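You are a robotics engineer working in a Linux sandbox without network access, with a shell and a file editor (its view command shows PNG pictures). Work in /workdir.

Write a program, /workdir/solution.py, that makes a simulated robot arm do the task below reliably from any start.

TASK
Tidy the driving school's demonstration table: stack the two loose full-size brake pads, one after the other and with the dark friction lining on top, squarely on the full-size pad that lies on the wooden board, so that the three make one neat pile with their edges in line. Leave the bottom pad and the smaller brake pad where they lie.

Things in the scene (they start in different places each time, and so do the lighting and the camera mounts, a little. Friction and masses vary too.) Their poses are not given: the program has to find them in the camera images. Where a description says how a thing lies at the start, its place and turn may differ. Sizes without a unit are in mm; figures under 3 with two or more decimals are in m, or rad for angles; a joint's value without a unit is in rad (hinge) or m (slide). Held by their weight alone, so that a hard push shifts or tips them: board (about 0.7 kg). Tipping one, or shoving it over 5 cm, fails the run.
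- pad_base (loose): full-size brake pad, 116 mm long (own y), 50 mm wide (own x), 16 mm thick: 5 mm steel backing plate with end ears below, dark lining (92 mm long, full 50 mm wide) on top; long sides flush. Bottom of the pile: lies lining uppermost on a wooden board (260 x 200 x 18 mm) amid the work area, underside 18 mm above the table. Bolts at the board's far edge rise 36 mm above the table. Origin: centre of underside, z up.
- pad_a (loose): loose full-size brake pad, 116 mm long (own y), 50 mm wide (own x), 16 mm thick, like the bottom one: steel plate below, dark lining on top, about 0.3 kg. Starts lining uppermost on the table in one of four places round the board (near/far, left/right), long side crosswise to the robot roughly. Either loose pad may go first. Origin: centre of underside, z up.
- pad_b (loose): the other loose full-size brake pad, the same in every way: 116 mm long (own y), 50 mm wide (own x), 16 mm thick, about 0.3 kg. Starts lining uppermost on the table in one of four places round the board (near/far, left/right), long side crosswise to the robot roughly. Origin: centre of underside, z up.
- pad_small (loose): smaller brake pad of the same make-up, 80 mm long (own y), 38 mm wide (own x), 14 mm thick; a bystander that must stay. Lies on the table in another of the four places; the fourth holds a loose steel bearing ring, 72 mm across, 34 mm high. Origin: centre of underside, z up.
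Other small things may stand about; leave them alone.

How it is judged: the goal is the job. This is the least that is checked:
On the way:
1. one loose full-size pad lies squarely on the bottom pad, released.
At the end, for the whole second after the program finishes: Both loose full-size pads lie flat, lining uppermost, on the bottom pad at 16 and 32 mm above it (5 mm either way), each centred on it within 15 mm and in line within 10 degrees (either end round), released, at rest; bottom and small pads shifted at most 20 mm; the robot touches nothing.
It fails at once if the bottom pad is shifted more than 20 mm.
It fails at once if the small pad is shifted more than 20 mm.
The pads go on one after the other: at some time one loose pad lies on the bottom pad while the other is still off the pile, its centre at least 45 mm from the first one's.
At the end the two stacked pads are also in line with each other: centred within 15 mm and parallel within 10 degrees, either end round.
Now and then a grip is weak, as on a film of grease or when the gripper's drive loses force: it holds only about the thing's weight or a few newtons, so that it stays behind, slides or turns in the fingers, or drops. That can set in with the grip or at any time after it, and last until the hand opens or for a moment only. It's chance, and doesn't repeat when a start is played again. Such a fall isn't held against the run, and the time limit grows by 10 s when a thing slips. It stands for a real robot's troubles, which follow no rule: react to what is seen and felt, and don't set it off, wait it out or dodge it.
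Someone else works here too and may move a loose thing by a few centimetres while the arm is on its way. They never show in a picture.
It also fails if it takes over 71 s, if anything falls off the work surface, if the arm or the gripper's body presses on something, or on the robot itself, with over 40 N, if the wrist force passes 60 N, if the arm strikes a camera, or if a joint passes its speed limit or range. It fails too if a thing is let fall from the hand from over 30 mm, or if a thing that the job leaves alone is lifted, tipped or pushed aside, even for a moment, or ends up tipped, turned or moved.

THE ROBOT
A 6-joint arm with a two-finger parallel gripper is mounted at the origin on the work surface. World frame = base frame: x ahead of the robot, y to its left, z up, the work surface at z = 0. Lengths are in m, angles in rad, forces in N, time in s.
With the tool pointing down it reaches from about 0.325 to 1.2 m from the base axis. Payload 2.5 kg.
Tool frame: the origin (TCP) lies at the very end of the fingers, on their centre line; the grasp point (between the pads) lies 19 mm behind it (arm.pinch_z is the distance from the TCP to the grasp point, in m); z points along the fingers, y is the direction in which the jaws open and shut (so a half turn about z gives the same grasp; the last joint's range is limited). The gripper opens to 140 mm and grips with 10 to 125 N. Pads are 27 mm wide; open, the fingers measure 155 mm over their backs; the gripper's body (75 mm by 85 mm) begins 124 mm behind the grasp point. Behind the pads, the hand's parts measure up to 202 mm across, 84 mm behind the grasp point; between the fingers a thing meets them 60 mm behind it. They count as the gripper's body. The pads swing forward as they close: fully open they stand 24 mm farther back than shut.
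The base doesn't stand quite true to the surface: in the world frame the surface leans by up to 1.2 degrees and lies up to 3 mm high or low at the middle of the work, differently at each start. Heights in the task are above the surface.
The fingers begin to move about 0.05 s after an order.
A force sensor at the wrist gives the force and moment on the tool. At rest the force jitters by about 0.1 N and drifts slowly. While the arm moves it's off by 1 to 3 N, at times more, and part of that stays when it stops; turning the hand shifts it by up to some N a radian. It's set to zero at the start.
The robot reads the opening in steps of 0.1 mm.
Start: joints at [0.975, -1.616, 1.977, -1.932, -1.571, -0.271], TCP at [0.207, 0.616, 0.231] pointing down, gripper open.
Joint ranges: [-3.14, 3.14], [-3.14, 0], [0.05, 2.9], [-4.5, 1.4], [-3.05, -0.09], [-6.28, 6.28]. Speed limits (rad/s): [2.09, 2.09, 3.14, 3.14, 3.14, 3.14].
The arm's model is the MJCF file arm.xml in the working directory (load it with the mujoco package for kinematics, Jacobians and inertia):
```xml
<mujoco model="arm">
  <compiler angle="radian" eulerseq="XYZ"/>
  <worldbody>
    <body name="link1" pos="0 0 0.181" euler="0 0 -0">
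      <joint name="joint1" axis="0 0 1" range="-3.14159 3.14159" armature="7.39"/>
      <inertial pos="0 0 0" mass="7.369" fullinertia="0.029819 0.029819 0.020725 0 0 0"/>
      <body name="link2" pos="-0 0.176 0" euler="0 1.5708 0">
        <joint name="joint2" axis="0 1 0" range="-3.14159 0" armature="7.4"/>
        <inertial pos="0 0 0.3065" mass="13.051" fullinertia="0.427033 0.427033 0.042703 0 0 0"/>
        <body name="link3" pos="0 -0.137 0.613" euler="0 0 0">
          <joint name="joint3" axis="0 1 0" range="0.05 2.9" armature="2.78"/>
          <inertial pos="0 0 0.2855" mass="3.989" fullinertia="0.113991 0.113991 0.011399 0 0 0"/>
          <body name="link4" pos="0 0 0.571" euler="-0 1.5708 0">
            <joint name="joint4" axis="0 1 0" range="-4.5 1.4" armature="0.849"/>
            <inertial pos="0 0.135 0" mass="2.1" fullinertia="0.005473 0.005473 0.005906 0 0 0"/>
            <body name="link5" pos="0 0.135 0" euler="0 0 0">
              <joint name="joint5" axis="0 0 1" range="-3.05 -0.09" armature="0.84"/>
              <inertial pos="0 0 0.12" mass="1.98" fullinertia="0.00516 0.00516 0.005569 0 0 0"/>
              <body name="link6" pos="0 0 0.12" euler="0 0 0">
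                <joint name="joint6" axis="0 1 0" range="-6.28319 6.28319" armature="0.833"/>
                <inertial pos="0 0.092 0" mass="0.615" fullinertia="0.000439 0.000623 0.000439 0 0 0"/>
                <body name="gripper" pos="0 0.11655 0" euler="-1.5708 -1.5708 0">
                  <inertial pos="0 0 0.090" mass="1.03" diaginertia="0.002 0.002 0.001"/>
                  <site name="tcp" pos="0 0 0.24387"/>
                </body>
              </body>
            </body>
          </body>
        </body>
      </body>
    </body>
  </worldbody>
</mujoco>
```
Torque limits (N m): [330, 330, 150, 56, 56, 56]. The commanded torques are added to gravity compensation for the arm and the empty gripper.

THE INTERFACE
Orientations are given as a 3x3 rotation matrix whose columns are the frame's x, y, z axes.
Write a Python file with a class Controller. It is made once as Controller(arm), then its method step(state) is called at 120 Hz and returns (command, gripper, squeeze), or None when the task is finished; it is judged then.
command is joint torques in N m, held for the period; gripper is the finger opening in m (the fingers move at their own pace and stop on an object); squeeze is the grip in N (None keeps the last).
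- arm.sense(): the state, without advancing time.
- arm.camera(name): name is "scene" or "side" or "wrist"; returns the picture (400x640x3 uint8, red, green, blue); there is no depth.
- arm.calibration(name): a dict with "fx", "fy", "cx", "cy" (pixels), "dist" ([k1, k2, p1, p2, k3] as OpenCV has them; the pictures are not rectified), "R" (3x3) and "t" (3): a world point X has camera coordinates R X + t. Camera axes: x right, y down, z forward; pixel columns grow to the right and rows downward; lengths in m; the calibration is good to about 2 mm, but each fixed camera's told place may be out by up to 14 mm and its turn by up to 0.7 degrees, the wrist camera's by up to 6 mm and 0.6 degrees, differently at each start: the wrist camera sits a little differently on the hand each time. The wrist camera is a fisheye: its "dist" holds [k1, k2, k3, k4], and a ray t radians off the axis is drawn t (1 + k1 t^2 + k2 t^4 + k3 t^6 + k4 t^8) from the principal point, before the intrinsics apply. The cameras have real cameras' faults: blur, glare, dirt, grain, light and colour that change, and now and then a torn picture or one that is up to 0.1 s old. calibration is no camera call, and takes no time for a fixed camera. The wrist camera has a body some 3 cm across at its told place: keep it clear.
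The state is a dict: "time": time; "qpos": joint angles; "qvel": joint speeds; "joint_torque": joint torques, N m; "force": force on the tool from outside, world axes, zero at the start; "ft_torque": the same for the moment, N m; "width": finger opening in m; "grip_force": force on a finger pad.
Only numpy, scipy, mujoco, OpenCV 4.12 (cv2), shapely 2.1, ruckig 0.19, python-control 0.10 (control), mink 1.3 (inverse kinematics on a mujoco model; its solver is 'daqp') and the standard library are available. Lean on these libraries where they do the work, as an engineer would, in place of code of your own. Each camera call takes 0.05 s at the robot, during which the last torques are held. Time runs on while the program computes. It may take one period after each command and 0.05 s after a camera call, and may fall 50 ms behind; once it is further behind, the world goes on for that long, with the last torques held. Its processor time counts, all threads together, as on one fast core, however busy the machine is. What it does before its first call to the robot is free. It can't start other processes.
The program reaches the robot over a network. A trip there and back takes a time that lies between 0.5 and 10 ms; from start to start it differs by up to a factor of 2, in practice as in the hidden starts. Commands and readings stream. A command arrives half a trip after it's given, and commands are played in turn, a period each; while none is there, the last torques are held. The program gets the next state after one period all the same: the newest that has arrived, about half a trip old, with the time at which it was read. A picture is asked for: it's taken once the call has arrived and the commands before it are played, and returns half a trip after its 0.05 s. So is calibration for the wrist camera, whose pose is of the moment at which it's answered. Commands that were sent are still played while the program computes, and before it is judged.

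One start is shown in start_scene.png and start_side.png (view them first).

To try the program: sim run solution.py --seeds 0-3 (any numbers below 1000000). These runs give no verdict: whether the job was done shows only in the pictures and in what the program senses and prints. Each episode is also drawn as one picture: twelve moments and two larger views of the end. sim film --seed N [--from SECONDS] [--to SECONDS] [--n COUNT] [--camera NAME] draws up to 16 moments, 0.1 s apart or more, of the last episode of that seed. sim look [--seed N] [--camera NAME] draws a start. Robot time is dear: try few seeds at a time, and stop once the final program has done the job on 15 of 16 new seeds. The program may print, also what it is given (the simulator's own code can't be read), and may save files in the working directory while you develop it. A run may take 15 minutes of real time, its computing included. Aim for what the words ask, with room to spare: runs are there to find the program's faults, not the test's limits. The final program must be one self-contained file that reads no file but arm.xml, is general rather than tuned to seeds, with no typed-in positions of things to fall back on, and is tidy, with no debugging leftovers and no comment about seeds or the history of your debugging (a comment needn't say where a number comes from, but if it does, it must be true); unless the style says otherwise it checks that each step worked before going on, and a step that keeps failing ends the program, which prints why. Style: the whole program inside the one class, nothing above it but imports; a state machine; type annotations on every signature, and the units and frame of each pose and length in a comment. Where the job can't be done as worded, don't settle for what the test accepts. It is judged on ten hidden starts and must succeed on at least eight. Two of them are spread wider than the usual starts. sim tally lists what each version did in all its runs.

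View /workdir/start_scene.png

View /workdir/start_side.png

```bash
cd /workdir; ls -la; cat arm.xml; sim --help; sim run --help; sim look --help; sim film --help; nproc; python -V
```

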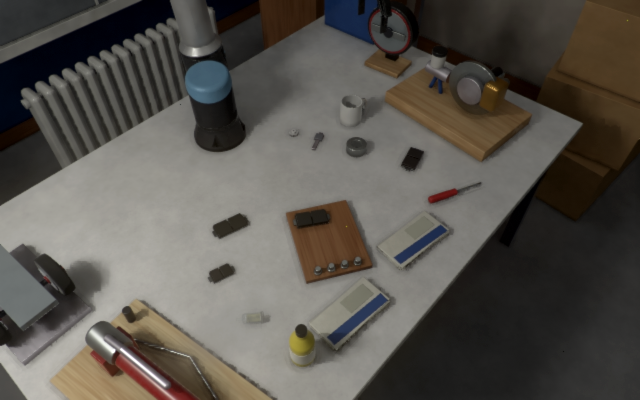

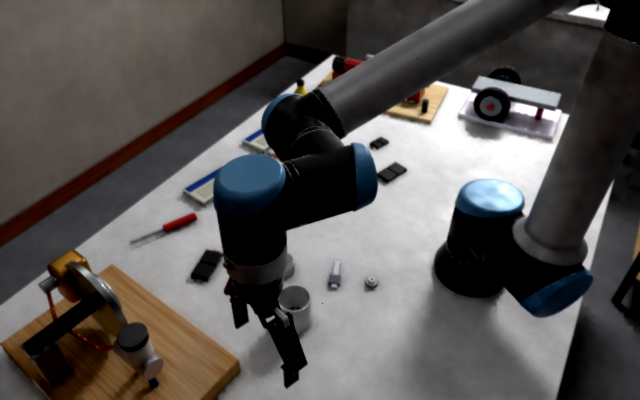

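```text
total 560
drwxr-xr-x  3 agent agent   4096 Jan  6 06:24 .
drwxr-xr-x 23 root  root    4096 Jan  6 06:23 ..
-rw-r--r--  1 agent agent   1916 Jan  1  1970 arm.xml
drwxr-xr-x  2 agent agent   4096 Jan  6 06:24 pics
-rw-r--r--  1 agent agent 282767 Jan  1  1970 start_scene.png
-rw-r--r--  1 agent agent 267504 Jan  1  1970 start_side.png
<mujoco model="arm">
  <compiler angle="radian" eulerseq="XYZ"/>
  <worldbody>
    <body name="link1" pos="0 0 0.181" euler="0 0 -0">
      <joint name="joint1" axis="0 0 1" range="-3.14159 3.14159" armature="7.39"/>
      <inertial pos="0 0 0" mass="7.369" fullinertia="0.029819 0.029819 0.020725 0 0 0"/>
      <body name="link2" pos="-0 0.176 0" euler="0 1.5708 0">
        <joint name="joint2" axis="0 1 0" range="-3.14159 0" armature="7.4"/>
        <inertial pos="0 0 0.3065" mass="13.051" fullinertia="0.427033 0.427033 0.042703 0 0 0"/>
        <body name="link3" pos="0 -0.137 0.613" euler="0 0 0">
          <joint name="joint3" axis="0 1 0" range="0.05 2.9" armature="2.78"/>
          <inertial pos="0 0 0.2855" mass="3.989" fullinertia="0.113991 0.113991 0.011399 0 0 0"/>
          <body name="link4" pos="0 0 0.571" euler="-0 1.5708 0">
            <joint name="joint4" axis="0 1 0" range="-4.5 1.4" armature="0.849"/>
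            <inertial pos="0 0.135 0" mass="2.1" fullinertia="0.005473 0.005473 0.005906 0 0 0"/>
            <body name="link5" pos="0 0.135 0" euler="0 0 0">
              <joint name="joint5" axis="0 0 1" range="-3.05 -0.09" armature="0.84"/>
              <inertial pos="0 0 0.12" mass="1.98" fullinertia="0.00516 0.00516 0.005569 0 0 0"/>
              <body name="link6" pos="0 0 0.12" euler="0 0 0">
                <joint name="joint6" axis="0 1 0" range="-6.28319 6.28319" armature="0.833"/>
                <inertial pos="0 0.092 0" mass="0.615" fullinertia="0.000439 0.000623 0.000439 0 0 0"/>
                <body name="gripper" pos="0 0.11655 0" euler="-1.5708 -1.5708 0">
                  <inertial pos="0 0 0.090" mass="1.03" diaginertia="0.002 0.002 0.001"/>
                  <site name="tcp" pos="0 0 0.24387"/>
                </body>
              </body>
            </body>
          </body>
        </body>
      </body>
    </body>
  </worldbody>
</mujoco>usage: sim [-h] {run,look,film,tally} ...

positional arguments:
  {run,look,film,tally}

options:
  -h, --help            show this help message and exit
usage: sim run [-h] [--seeds SEEDS] [--film] program

positional arguments:
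  program

options:
  -h, --help     show this help message and exit
  --seeds SEEDS
  --film
usage: sim look [-h] [--seed SEED] [--camera CAMERA]

options:
  -h, --help       show this help message and exit
  --seed SEED
  --camera CAMERA
usage: sim film [-h] [--seed SEED] [--from START] [--to STOP] [--n N]
                [--camera CAMERA]

options:
  -h, --help       show this help message and exit
  --seed SEED
  --from START
  --to STOP
  --n N
  --camera CAMERA
4
Python 3.13.15
```

```bash
cd /workdir; for s in 1 2 3; do sim look --seed $s; done; sim look --seed 1 --camera wrist; ls pics; sim tally
```

```text
picture: /workdir/pics/look_1.png
picture: /workdir/pics/look_2.png
picture: /workdir/pics/look_3.png
picture: /workdir/pics/look_4.png
look_1.png
look_2.png
look_3.png
look_4.png
no runs yet
```

View /workdir/pics/look_1.png

View /workdir/pics/look_2.png

View /workdir/pics/look_3.png

View /workdir/pics/look_4.png

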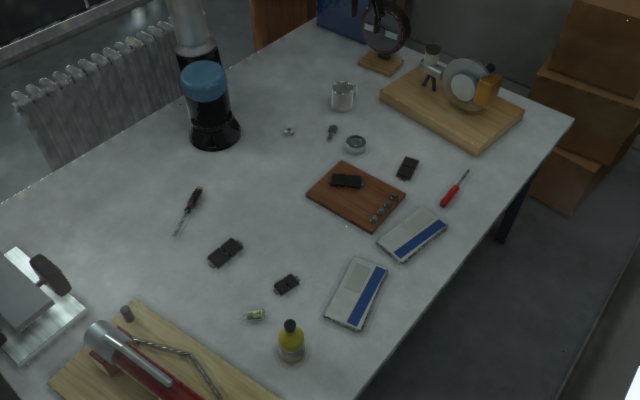

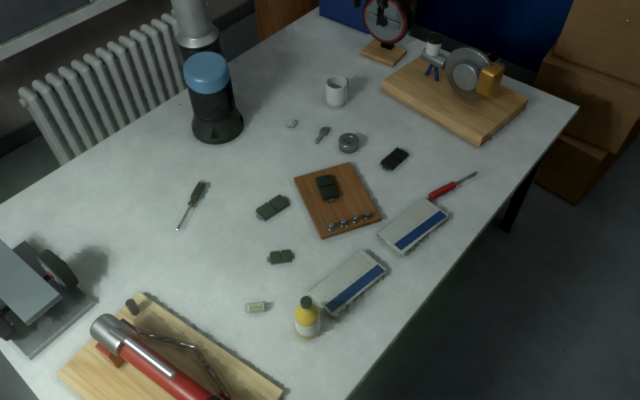

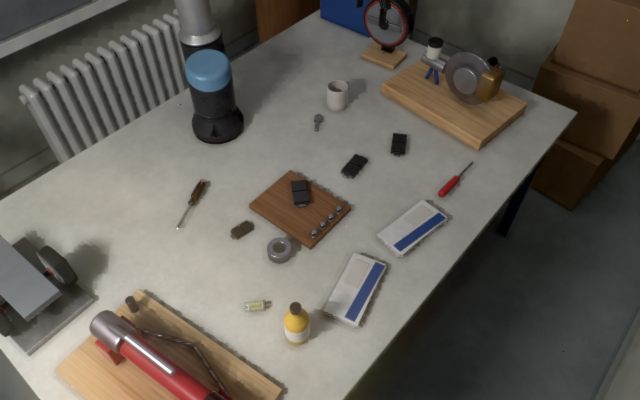

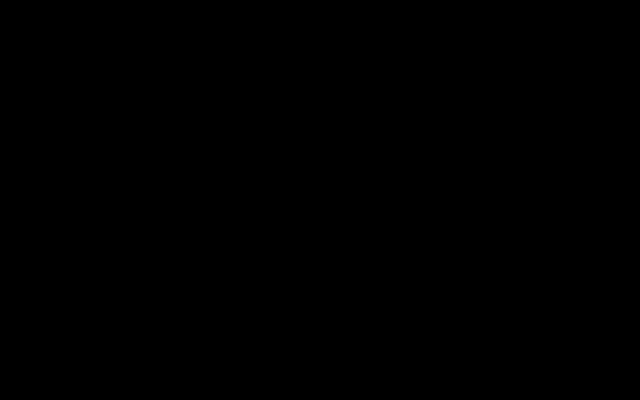

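```bash
cd /workdir; mkdir -p data; cat > probe0.py <<'E'
import numpy as np, cv2, pickle, time
class Controller:
    def __init__(s, arm):
        s.arm=arm; s.n=0
        print([a for a in dir(arm) if not a.startswith('_')], arm.pinch_z)
        print(arm.sense())
        for c in ('scene','side','wrist'):
            im=arm.camera(c); print(c, im.mean(), im.max(), arm.calibration(c), arm.sense()['time'])
            cv2.imwrite(f'/workdir/data/p0_{c}.png', im[:,:,::-1])
    def step(s, st):
        s.n+=1
        if s.n<4: print(st)
        if s.n>20: return None
        return np.zeros(6),0.14,None
E
sim run probe0.py --seeds 1; python -c "
import cv2;i=cv2.imread('pics/look_4.png');print(i.max(),i.mean())"
```

```text
seed 1: ran (1.62 s)
  peaks (forces smoothed over 0.04 s; joint_speed as a share of its limit): {'wrist_N': 0.42, 'joint_speed': 0.0}
  printed:
    ['IKError', 'calibration', 'camera', 'pinch_z', 'sense'] 0.0188
    {'time': 0.0, 'qpos': array([ 0.97500918, -1.61593845,  1.97830906, -1.93161211, -1.57079593,
           -0.27099677]), 'qvel': array([-2.56906260e-04,  2.68831012e-04, -1.18297442e-03, -6.31532049e-05,
            1.47970341e-03,  1.14334520e-03]), 'joint_torque': array([-8.45871684e-01, -3.93563290e+01, -4.48069795e+01, -4.32406650e+00,
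            1.08873234e-02,  4.35966970e-02]), 'force': array([0., 0., 0.]), 'ft_torque': array([0.01273331, 0.00848838, 0.00479805]), 'grip_force': 0.0, 'width': 0.13994399999999999}
    scene 74.71694921875 255 {'fx': 505.22222222222223, 'fy': 504.7888888888889, 'cx': 319.55555555555554, 'cy': 195.2111111111111, 'dist': array([0., 0., 0., 0., 0.]), 'R': array([[ 0.76355759,  0.6457293 , -0.00367066],
           [ 0.4719964 , -0.56198434, -0.67925915],
           [-0.44068039,  0.51692095, -0.73388932]]), 't': array([-0.38845511, -0.22409645,  1.85831913])} 0.05
    side 92.27432291666666 255 {'fx': 505.0, 'fy': 504.4333333333334, 'cx': 312.5444444444445, 'cy': 185.77777777777777, 'dist': array([0., 0., 0., 0., 0.]), 'R': array([[-0.84519623, -0.53445436,  0.00136448],
           [-0.35216479,  0.55499602, -0.75363079],
           [ 0.40202399, -0.63744643, -0.65729656]]), 't': array([0.4240482 , 0.22418505, 1.35475137])} 0.1
    wrist 0.0 0 {'fx': 352.83333333333337, 'fy': 353.7222222222223, 'cx': 319.5, 'cy': 199.5, 'dist': array([ 0.36997,  1.08953, -2.08584,  0.91086]), 'R': array([[ 9.48288678e-01, -3.17409173e-01, -2.85505547e-05],
           [-3.08993806e-01, -9.23167575e-01,  2.28657946e-01],
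           [-7.26044865e-02, -2.16824920e-01, -9.73506827e-01]]), 't': array([0.0177406 , 0.60316573, 0.60843919])} 0.15
    {'time': 0.15, 'qpos': array([ 0.97501487, -1.61594236,  1.97829392, -1.93161347, -1.57079197,
           -0.27099808]), 'qvel': array([ 1.02947753e-03,  1.14270328e-03,  1.06224472e-03,  6.76706738e-04,
            4.67167804e-05, -1.28422750e-03]), 'joint_torque': array([-9.03585696e-01, -3.93324371e+01, -4.48201914e+01, -4.23489046e+00,
           -3.91636055e-02, -1.53304457e-02]), 'force': array([ 0.10291417, -0.00507454,  0.00834992]), 'ft_torque': array([-0.00102532, -0.00827469, -0.00503043]), 'grip_force': 0.0, 'width': 0.13994399999999999}
    {'time': 0.1583, 'qpos': array([ 0.97500727, -1.61594493,  1.97831165, -1.93161009, -1.57079979,
           -0.27099995]), 'qvel': array([ 1.39249568e-03, -7.45694378e-04, -3.38189945e-04, -7.33604828e-04,
            1.22061151e-04,  3.52916582e-05]), 'joint_torque': array([-8.98606333e-01, -3.94361172e+01, -4.48223935e+01, -4.25127276e+00,
           -4.85273011e-02, -2.67167105e-02]), 'force': array([ 0.03830123,  0.19081169, -0.07505627]), 'ft_torque': array([-0.00174579,  0.00953209,  0.00077646]), 'grip_force': 0.0, 'width': 0.13994399999999999}
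    {'time': 0.1667, 'qpos': array([ 0.97501041, -1.61593728,  1.97829278, -1.93161291, -1.57078966,
           -0.27100975]), 'qvel': array([ 5.97024562e-04,  8.96280927e-06,  4.33694531e-04,  4.61340009e-04,
           -6.54737083e-04, -1.07279587e-03]), 'joint_torque': array([-9.15312414e-01, -3.94842946e+01, -4.48736622e+01, -4.25363102e+00,
           -3.70663728e-02, -3.79078660e-02]), 'force': array([-0.03322129,  0.19606152, -0.04994931]), 'ft_torque': array([-0.01587712,  0.00073427, -0.0046718 ]), 'grip_force': 0.0, 'width': 0.13994399999999999}
seed 1 drawn, picture: /workdir/pics/film_1_1.png
1 run
0 0.0
```

```bash
cd /workdir; for s in 0 2 3 4 5 6; do p=$(sim look --seed $s --camera wrist | cut -d' ' -f2); python -c "
import cv2;i=cv2.imread('$p');print('$p',i.max(),i.mean())"; done
```

View /workdir/pics/film_1_1.png

```text
/workdir/pics/look_5.png 255 103.29939973958334
/workdir/pics/look_6.png 255 77.84323177083333
/workdir/pics/look_7.png 104 15.847696614583333
/workdir/pics/look_8.png 255 117.73066927083333
/workdir/pics/look_9.png 0 0.0
/workdir/pics/look_10.png 255 130.38635026041666
```

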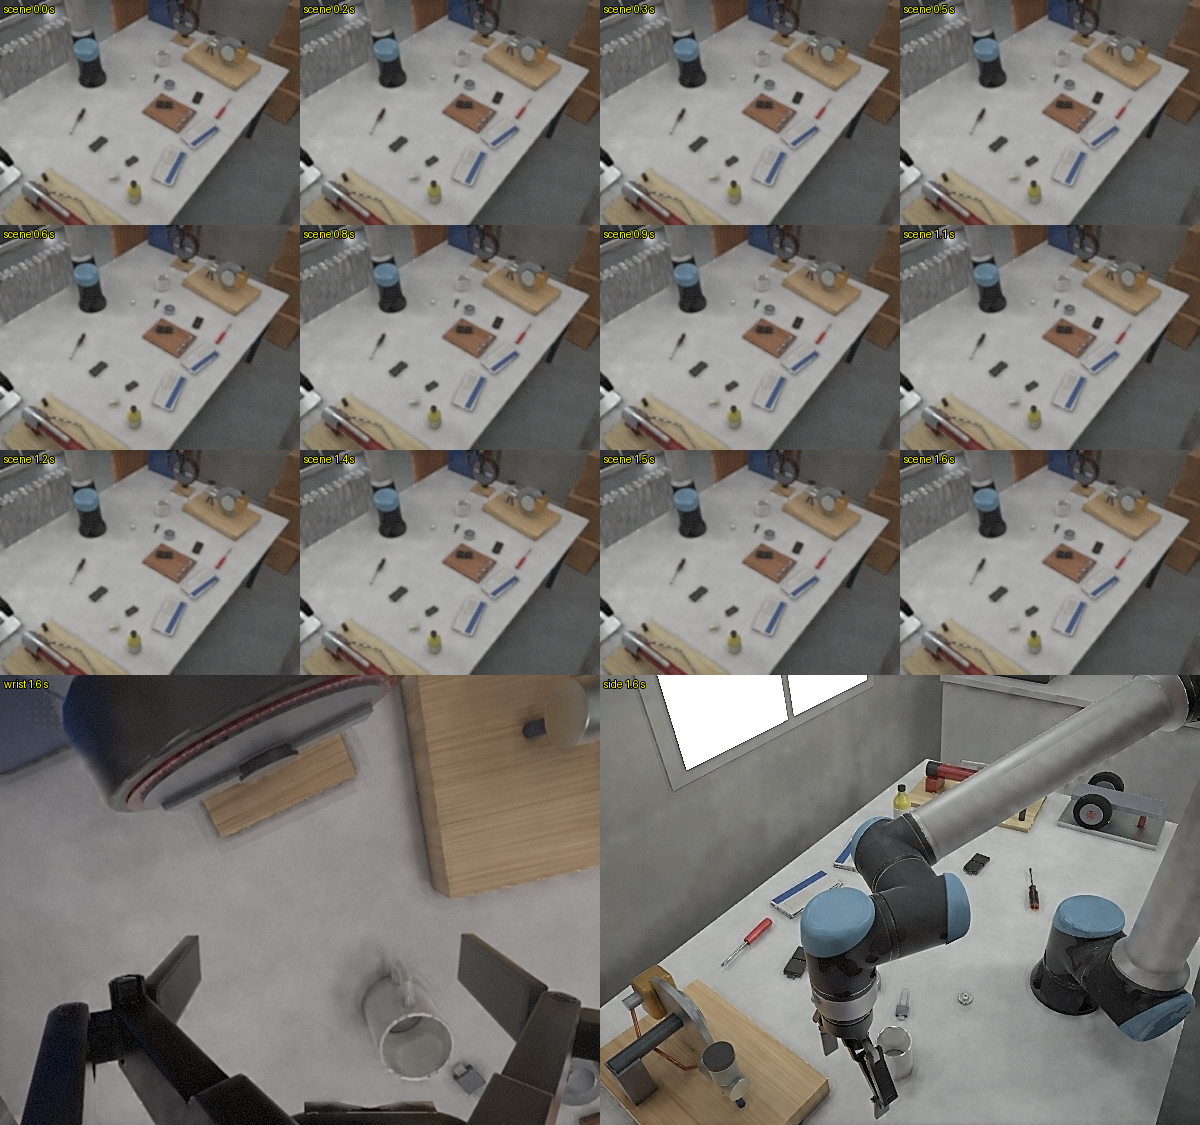

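```bash
cd /workdir; python -c "
import cv2,numpy as np
I=[cv2.imread(f'pics/look_{k}.png') for k in (5,6,7,8,10)]
I.append(np.clip(I[2]*4.0,0,255).astype('uint8'))
cv2.imwrite('data/m.png',np.vstack([np.hstack(I[i:i+2]) for i in (0,2,4)]))"
```

View /workdir/data/m.png

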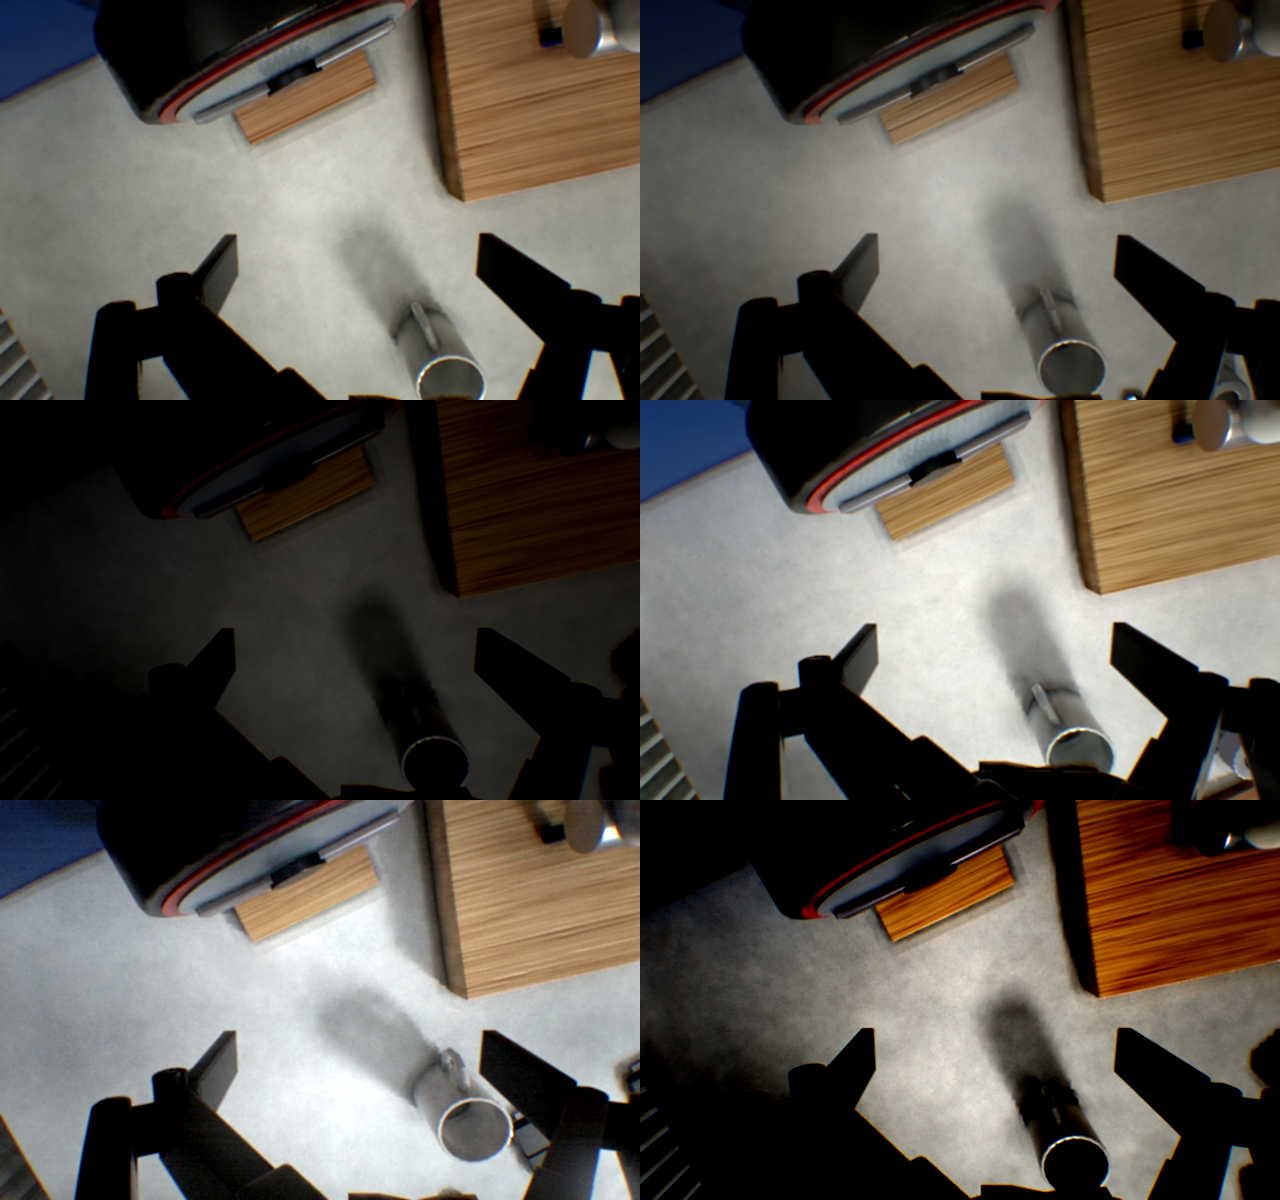

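```bash
cd /workdir; cat > t.py <<'E'
import numpy as np, mujoco
np.set_printoptions(precision=4,suppress=True)
R=np.array([[ 0.76355759,  0.6457293 , -0.00367066],[ 0.4719964 , -0.56198434, -0.67925915],[-0.44068039,  0.51692095, -0.73388932]]);t=np.array([-0.38845511, -0.22409645,  1.85831913])
C=-R.T@t;print(C)
for n,(u,v) in dict(board=(355,197),base=(346,181),a=(225,252),s=(286,284),b=(407,168),ring=(355,146),mug=(342,105),bottle=(291,355),wheel=(382,65),book=(412,237),book2=(357,294),sd=(190,208),sd2=(453,188),disc=(465,110)).items():
    d=R.T@np.array([(u-319.5)/505,(v-195.2)/505,1]);print(n,C+d*(0.01-C[2])/d[2])
R=np.array([[-0.84519623, -0.53445436,  0.00136448],[-0.35216479,  0.55499602, -0.75363079],[ 0.40202399, -0.63744643, -0.65729656]]);t=np.array([0.4240482 , 0.22418505, 1.35475137]);print('side',-R.T@t)
m=mujoco.MjModel.from_xml_path('arm.xml');d=mujoco.MjData(m);d.qpos[:]=[ 0.97500918, -1.61593845,  1.97830906, -1.93161211, -1.57079593,-0.27099677];mujoco.mj_forward(m,d)
Rt=d.site_xmat[0].reshape(3,3);p=d.site_xpos[0];print(p,Rt)
R=np.array([[ 9.48288678e-01, -3.17409173e-01, -2.85505547e-05],[-3.08993806e-01, -9.23167575e-01,  2.28657946e-01],[-7.26044865e-02, -2.16824920e-01, -9.73506827e-01]]);t=np.array([0.0177406 , 0.60316573, 0.60843919])
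print(Rt.T@(-R.T@t-p), Rt.T@R.T)
M=np.zeros((6,6));mujoco.mj_fullM(m,M,d.qM) if hasattr(d,'qM') else 0;print(M, mujoco.__version__)
E
python t.py
```

```text
[ 1.2213 -0.8357  1.2102]
board [0.5935 0.0773 0.01  ]
base [0.5266 0.1154 0.01  ]
a [ 0.4349 -0.3422  0.01  ]
s [ 0.6468 -0.3078  0.01  ]
b [0.6473 0.2976 0.01  ]
ring [0.4433 0.273  0.01  ]
mug [0.2596 0.4298 0.01  ]
bottle [ 0.7982 -0.4528  0.01  ]
wheel [0.2172 0.7561 0.01  ]
book [0.8241 0.0577 0.01  ]
book2 [ 0.8176 -0.206   0.01  ]
sd [ 0.2222 -0.2964  0.01  ]
sd2 [0.8149 0.3156 0.01  ]
disc [0.6403 0.7077 0.01  ]
side [-0.1073  0.9658  1.0588]
[0.2071 0.6155 0.2304] [[ 0.3191  0.9477 -0.0009]
 [ 0.9477 -0.3191 -0.0013]
 [-0.0015 -0.0004 -1.    ]]
[ 0.0765 -0.019  -0.2242] [[ 0.0018 -0.9738 -0.2272]
 [ 1.      0.0017  0.0008]
 [-0.0004 -0.2272  0.9738]]
Traceback (most recent call last):
  File "/workdir/t.py", line 12, in <module>
    M=np.zeros((6,6));mujoco.mj_fullM(m,M,d.qM) if hasattr(d,'qM') else 0;print(M, mujoco.__version__)
                      ~~~~~~~~~~~~~~~^^^^^^^^^^
TypeError: mj_fullM(): incompatible function arguments. The following argument types are supported:
    1. (m: mujoco._structs.MjModel, d: mujoco._structs.MjData, dst: typing.Annotated[numpy.typing.NDArray[numpy.float64], "[m, n]", "flags.writeable", "flags.c_contiguous"]) -> None

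Invoked with: <mujoco._structs.MjModel object at 0x7ff1a91ccff0>, array([[0., 0., 0., 0., 0., 0.],
       [0., 0., 0., 0., 0., 0.],
       [0., 0., 0., 0., 0., 0.],
       [0., 0., 0., 0., 0., 0.],
       [0., 0., 0., 0., 0., 0.],
       [0., 0., 0., 0., 0., 0.]]), array([10.3416, 13.2003, -1.1442,  5.7735,  1.7453,  0.2644,  0.9634,
        0.4011,  0.2237,  0.047 ,  0.8972,  0.    ,  0.    ,  0.    ,
        0.1686,  0.8346, -0.    ,  0.    ,  0.    , -0.    , -0.0016])
```

```bash
cd /workdir; cat > probe1.py <<'E'
import numpy as np, cv2, pickle, time, mujoco, ruckig, glob
from scipy.spatial.transform import Rotation as Rot
class Controller:
    def __init__(s, arm):
        s.arm=arm; s.m=mujoco.MjModel.from_xml_path('arm.xml'); s.m.opt.gravity[:]=0; s.d=mujoco.MjData(s.m)
        s.g=s.run(); s.I=np.zeros(6); s.ref=None; s.v=np.zeros(4); s.a=np.zeros(4); s.w=0.14; s.log=[]; s.shots=[]
    def kin(s,st):
        s.st=st; d=s.d; d.qpos[:]=st['qpos']; d.qvel[:]=st['qvel']; mujoco.mj_forward(s.m,d)
        s.p=d.site_xpos[0].copy(); s.R=d.site_xmat[0].reshape(3,3).copy()
        s.J=np.zeros((6,6)); mujoco.mj_jacSite(s.m,d,s.J[:3],s.J[3:],0)
        s.M=np.zeros((6,6)); mujoco.mj_fullM(s.m,d,s.M)
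    def step(s,st):
        s.kin(st)
        if s.ref is None: s.ref=np.r_[s.p,np.arctan2(s.R[1,0],s.R[0,0])]
        try: next(s.g)
        except StopIteration:
            n=len(glob.glob('/workdir/data/p1_*.pkl')); pickle.dump((s.shots,s.log),open(f'/workdir/data/p1_{time.time():.2f}.pkl','wb')); return None
        c,n=np.cos(s.ref[3]),np.sin(s.ref[3]); Rd=np.array([[c,n,0],[n,-c,0],[0,0,-1]])
        e=np.r_[s.ref[:3]-s.p,Rot.from_matrix(Rd@s.R.T).as_rotvec()]
        Ji=np.linalg.inv(s.J); eq=Ji@e; vd=Ji@np.r_[s.v[:3],0,0,s.v[3]]
        Jd=np.zeros((6,6)); mujoco.mj_jacDot(s.m,s.d,Jd[:3],Jd[3:],s.p,s.m.site_bodyid[0])
        ad=Ji@(np.r_[s.a[:3],0,0,s.a[3]]-Jd@vd)
        s.I+=s.M@eq*2000/120
        tau=s.M@(ad+400*eq+32*(vd-st['qvel']))+s.d.qfrc_bias+s.I
        s.log.append(dict(st,e=e,tau=tau,ref=s.ref.copy(),I=s.I.copy(),vd=vd,ad=ad,ff=s.M@ad+s.d.qfrc_bias))
        return tau,s.w,40
    def move(s,goal):
        o=ruckig.Ruckig(4); i=ruckig.InputParameter(4); T=ruckig.Trajectory(4)
        i.current_position=list(s.ref); i.target_position=list(goal); i.max_velocity=[.5,.5,.4,1.8]; i.max_acceleration=[1.5,1.5,1.5,5]; i.max_jerk=[8,8,8,30]; i.synchronization=ruckig.Synchronization.Phase
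        o.calculate(i,T); t0=s.st['time']
        while True:
            t=s.st['time']-t0; s.ref,s.v,s.a=map(np.array,T.at_time(min(t,T.duration))); yield
            if t>T.duration+0.3: break
    def shot(s,*names):
        for c in names:
            im=s.arm.camera(c); cal=s.arm.calibration(c); s.shots.append(dict(cam=c,im=im,cal=cal,p=s.p,R=s.R,t=s.st['time'],w=s.st['width'])); print(c,round(s.st['time'],2),round(im.mean()),end='; ')
            for k in range(4): yield
    def run(s):
        yield
        yield from s.shot('wrist','scene','side','wrist','scene','wrist')
        for g in ([.3,.45,.32,1.57],[.55,.25,.3,1.57],[.55,0,.3,1.57],[.55,-.3,.3,1.57]):
            yield from s.move(g); yield from s.shot('wrist','scene','side')
        for g in ([.55,-.3,.14,1.57],[.55,0,.14,1.57],[.55,.25,.14,1.57]):
            yield from s.move(g); yield from s.shot('wrist','scene','side')
        s.w=0.05
        yield from s.move([.55,.0,.14,0]); yield from s.shot('wrist','scene','side')
E
sim run probe1.py --seeds 1,3,5 | cut -c1-900; ls data
```

```text
seed 1: ran (14.87 s, 0.05 s of it while the program computed)
  peaks (forces smoothed over 0.04 s; joint_speed as a share of its limit): {'wrist_N': 3.13, 'joint_speed': 0.5}
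  printed:
    wrist 0.01 0; scene 0.09 82; side 0.17 103; wrist 0.26 0; scene 0.35 79; wrist 0.43 0; wrist 1.71 0; scene 1.79 80; side 1.88 99; wrist 3.31 0; scene 3.39 80; side 3.48 87; wrist 4.9 0; scene 4.98 81; side 5.07 119; wrist 6.58 0; scene 6.67 77; side 6.76 95; wrist 8.03 0; scene 8.11 84; side 8.19 87; wrist 9.71 0; scene 9.8 76; side 9.88 93; wrist 11.31 0; scene 11.39 79; side 11.47 98; wrist 13.27 0; scene 13.36 81; side 13.44 92; 
seed 3: ran (14.92 s, 0.09 s of it while the program computed)
  peaks (forces smoothed over 0.04 s; joint_speed as a share of its limit): {'wrist_N': 3.15, 'joint_speed': 0.5}; upsets: ['pad_a was moved 25 mm at 9.0 s']
  printed:
    wrist 0.01 16; scene 0.09 99; side 0.17 83; wrist 0.27 16; scene 0.35 97; wrist 0.43 16; wrist 1.71 16; scene 1.8 98; side 1.88 62; wrist 3.31 15; scene 3.39 98; side 3.48 52; wrist 4.9 21; scene 4.99 98; side 5.08 55; wrist 6.59 13; scene 6.67 97; side 6.76 44; wrist 8.03 18; scene 8.12 102; side 8.2 62; wrist 9.72 24; scene 9.8 99; side 9.89 71; wrist 11.32 17; scene 11.4 103; side 11.48 72; wrist 13.28 33; scene 13.37 99; side 13.45 60; 
seed 5: ran (14.9 s, 0.06 s of it while the program computed)
  peaks (forces smoothed over 0.04 s; joint_speed as a share of its limit): {'wrist_N': 3.15, 'joint_speed': 0.5}
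  printed:
    wrist 0.01 0; scene 0.09 76; side 0.18 160; wrist 0.27 0; scene 0.35 75; wrist 0.43 0; wrist 1.72 0; scene 1.8 76; side 1.88 176; wrist 3.31 0; scene 3.4 77; side 3.48 157; wrist 4.91 0; scene 4.99 78; side 5.08 163; wrist 6.6 0; scene 6.68 79; side 6.77 191; wrist 8.04 0; scene 8.12 78; side 8.21 171; wrist 9.72 0; scene 9.82 79; side 9.9 179; wrist 11.32 0; scene 11.41 78; side 11.49 165; wrist 13.29 0; scene 13.38 82; side 13.46 167; 
seed 1 drawn, picture: /workdir/pics/film_4_1.png
seed 3 drawn, picture: /workdir/pics/film_4_3.png
seed 5 drawn, picture: /workdir/pics/film_4_5.png
3 run
m.png
p0_scene.png
p0_side.png
p0_wrist.png
p1_1799216861.91.pkl
p1_1799216862.69.pkl
p1_1799216865.77.pkl
```

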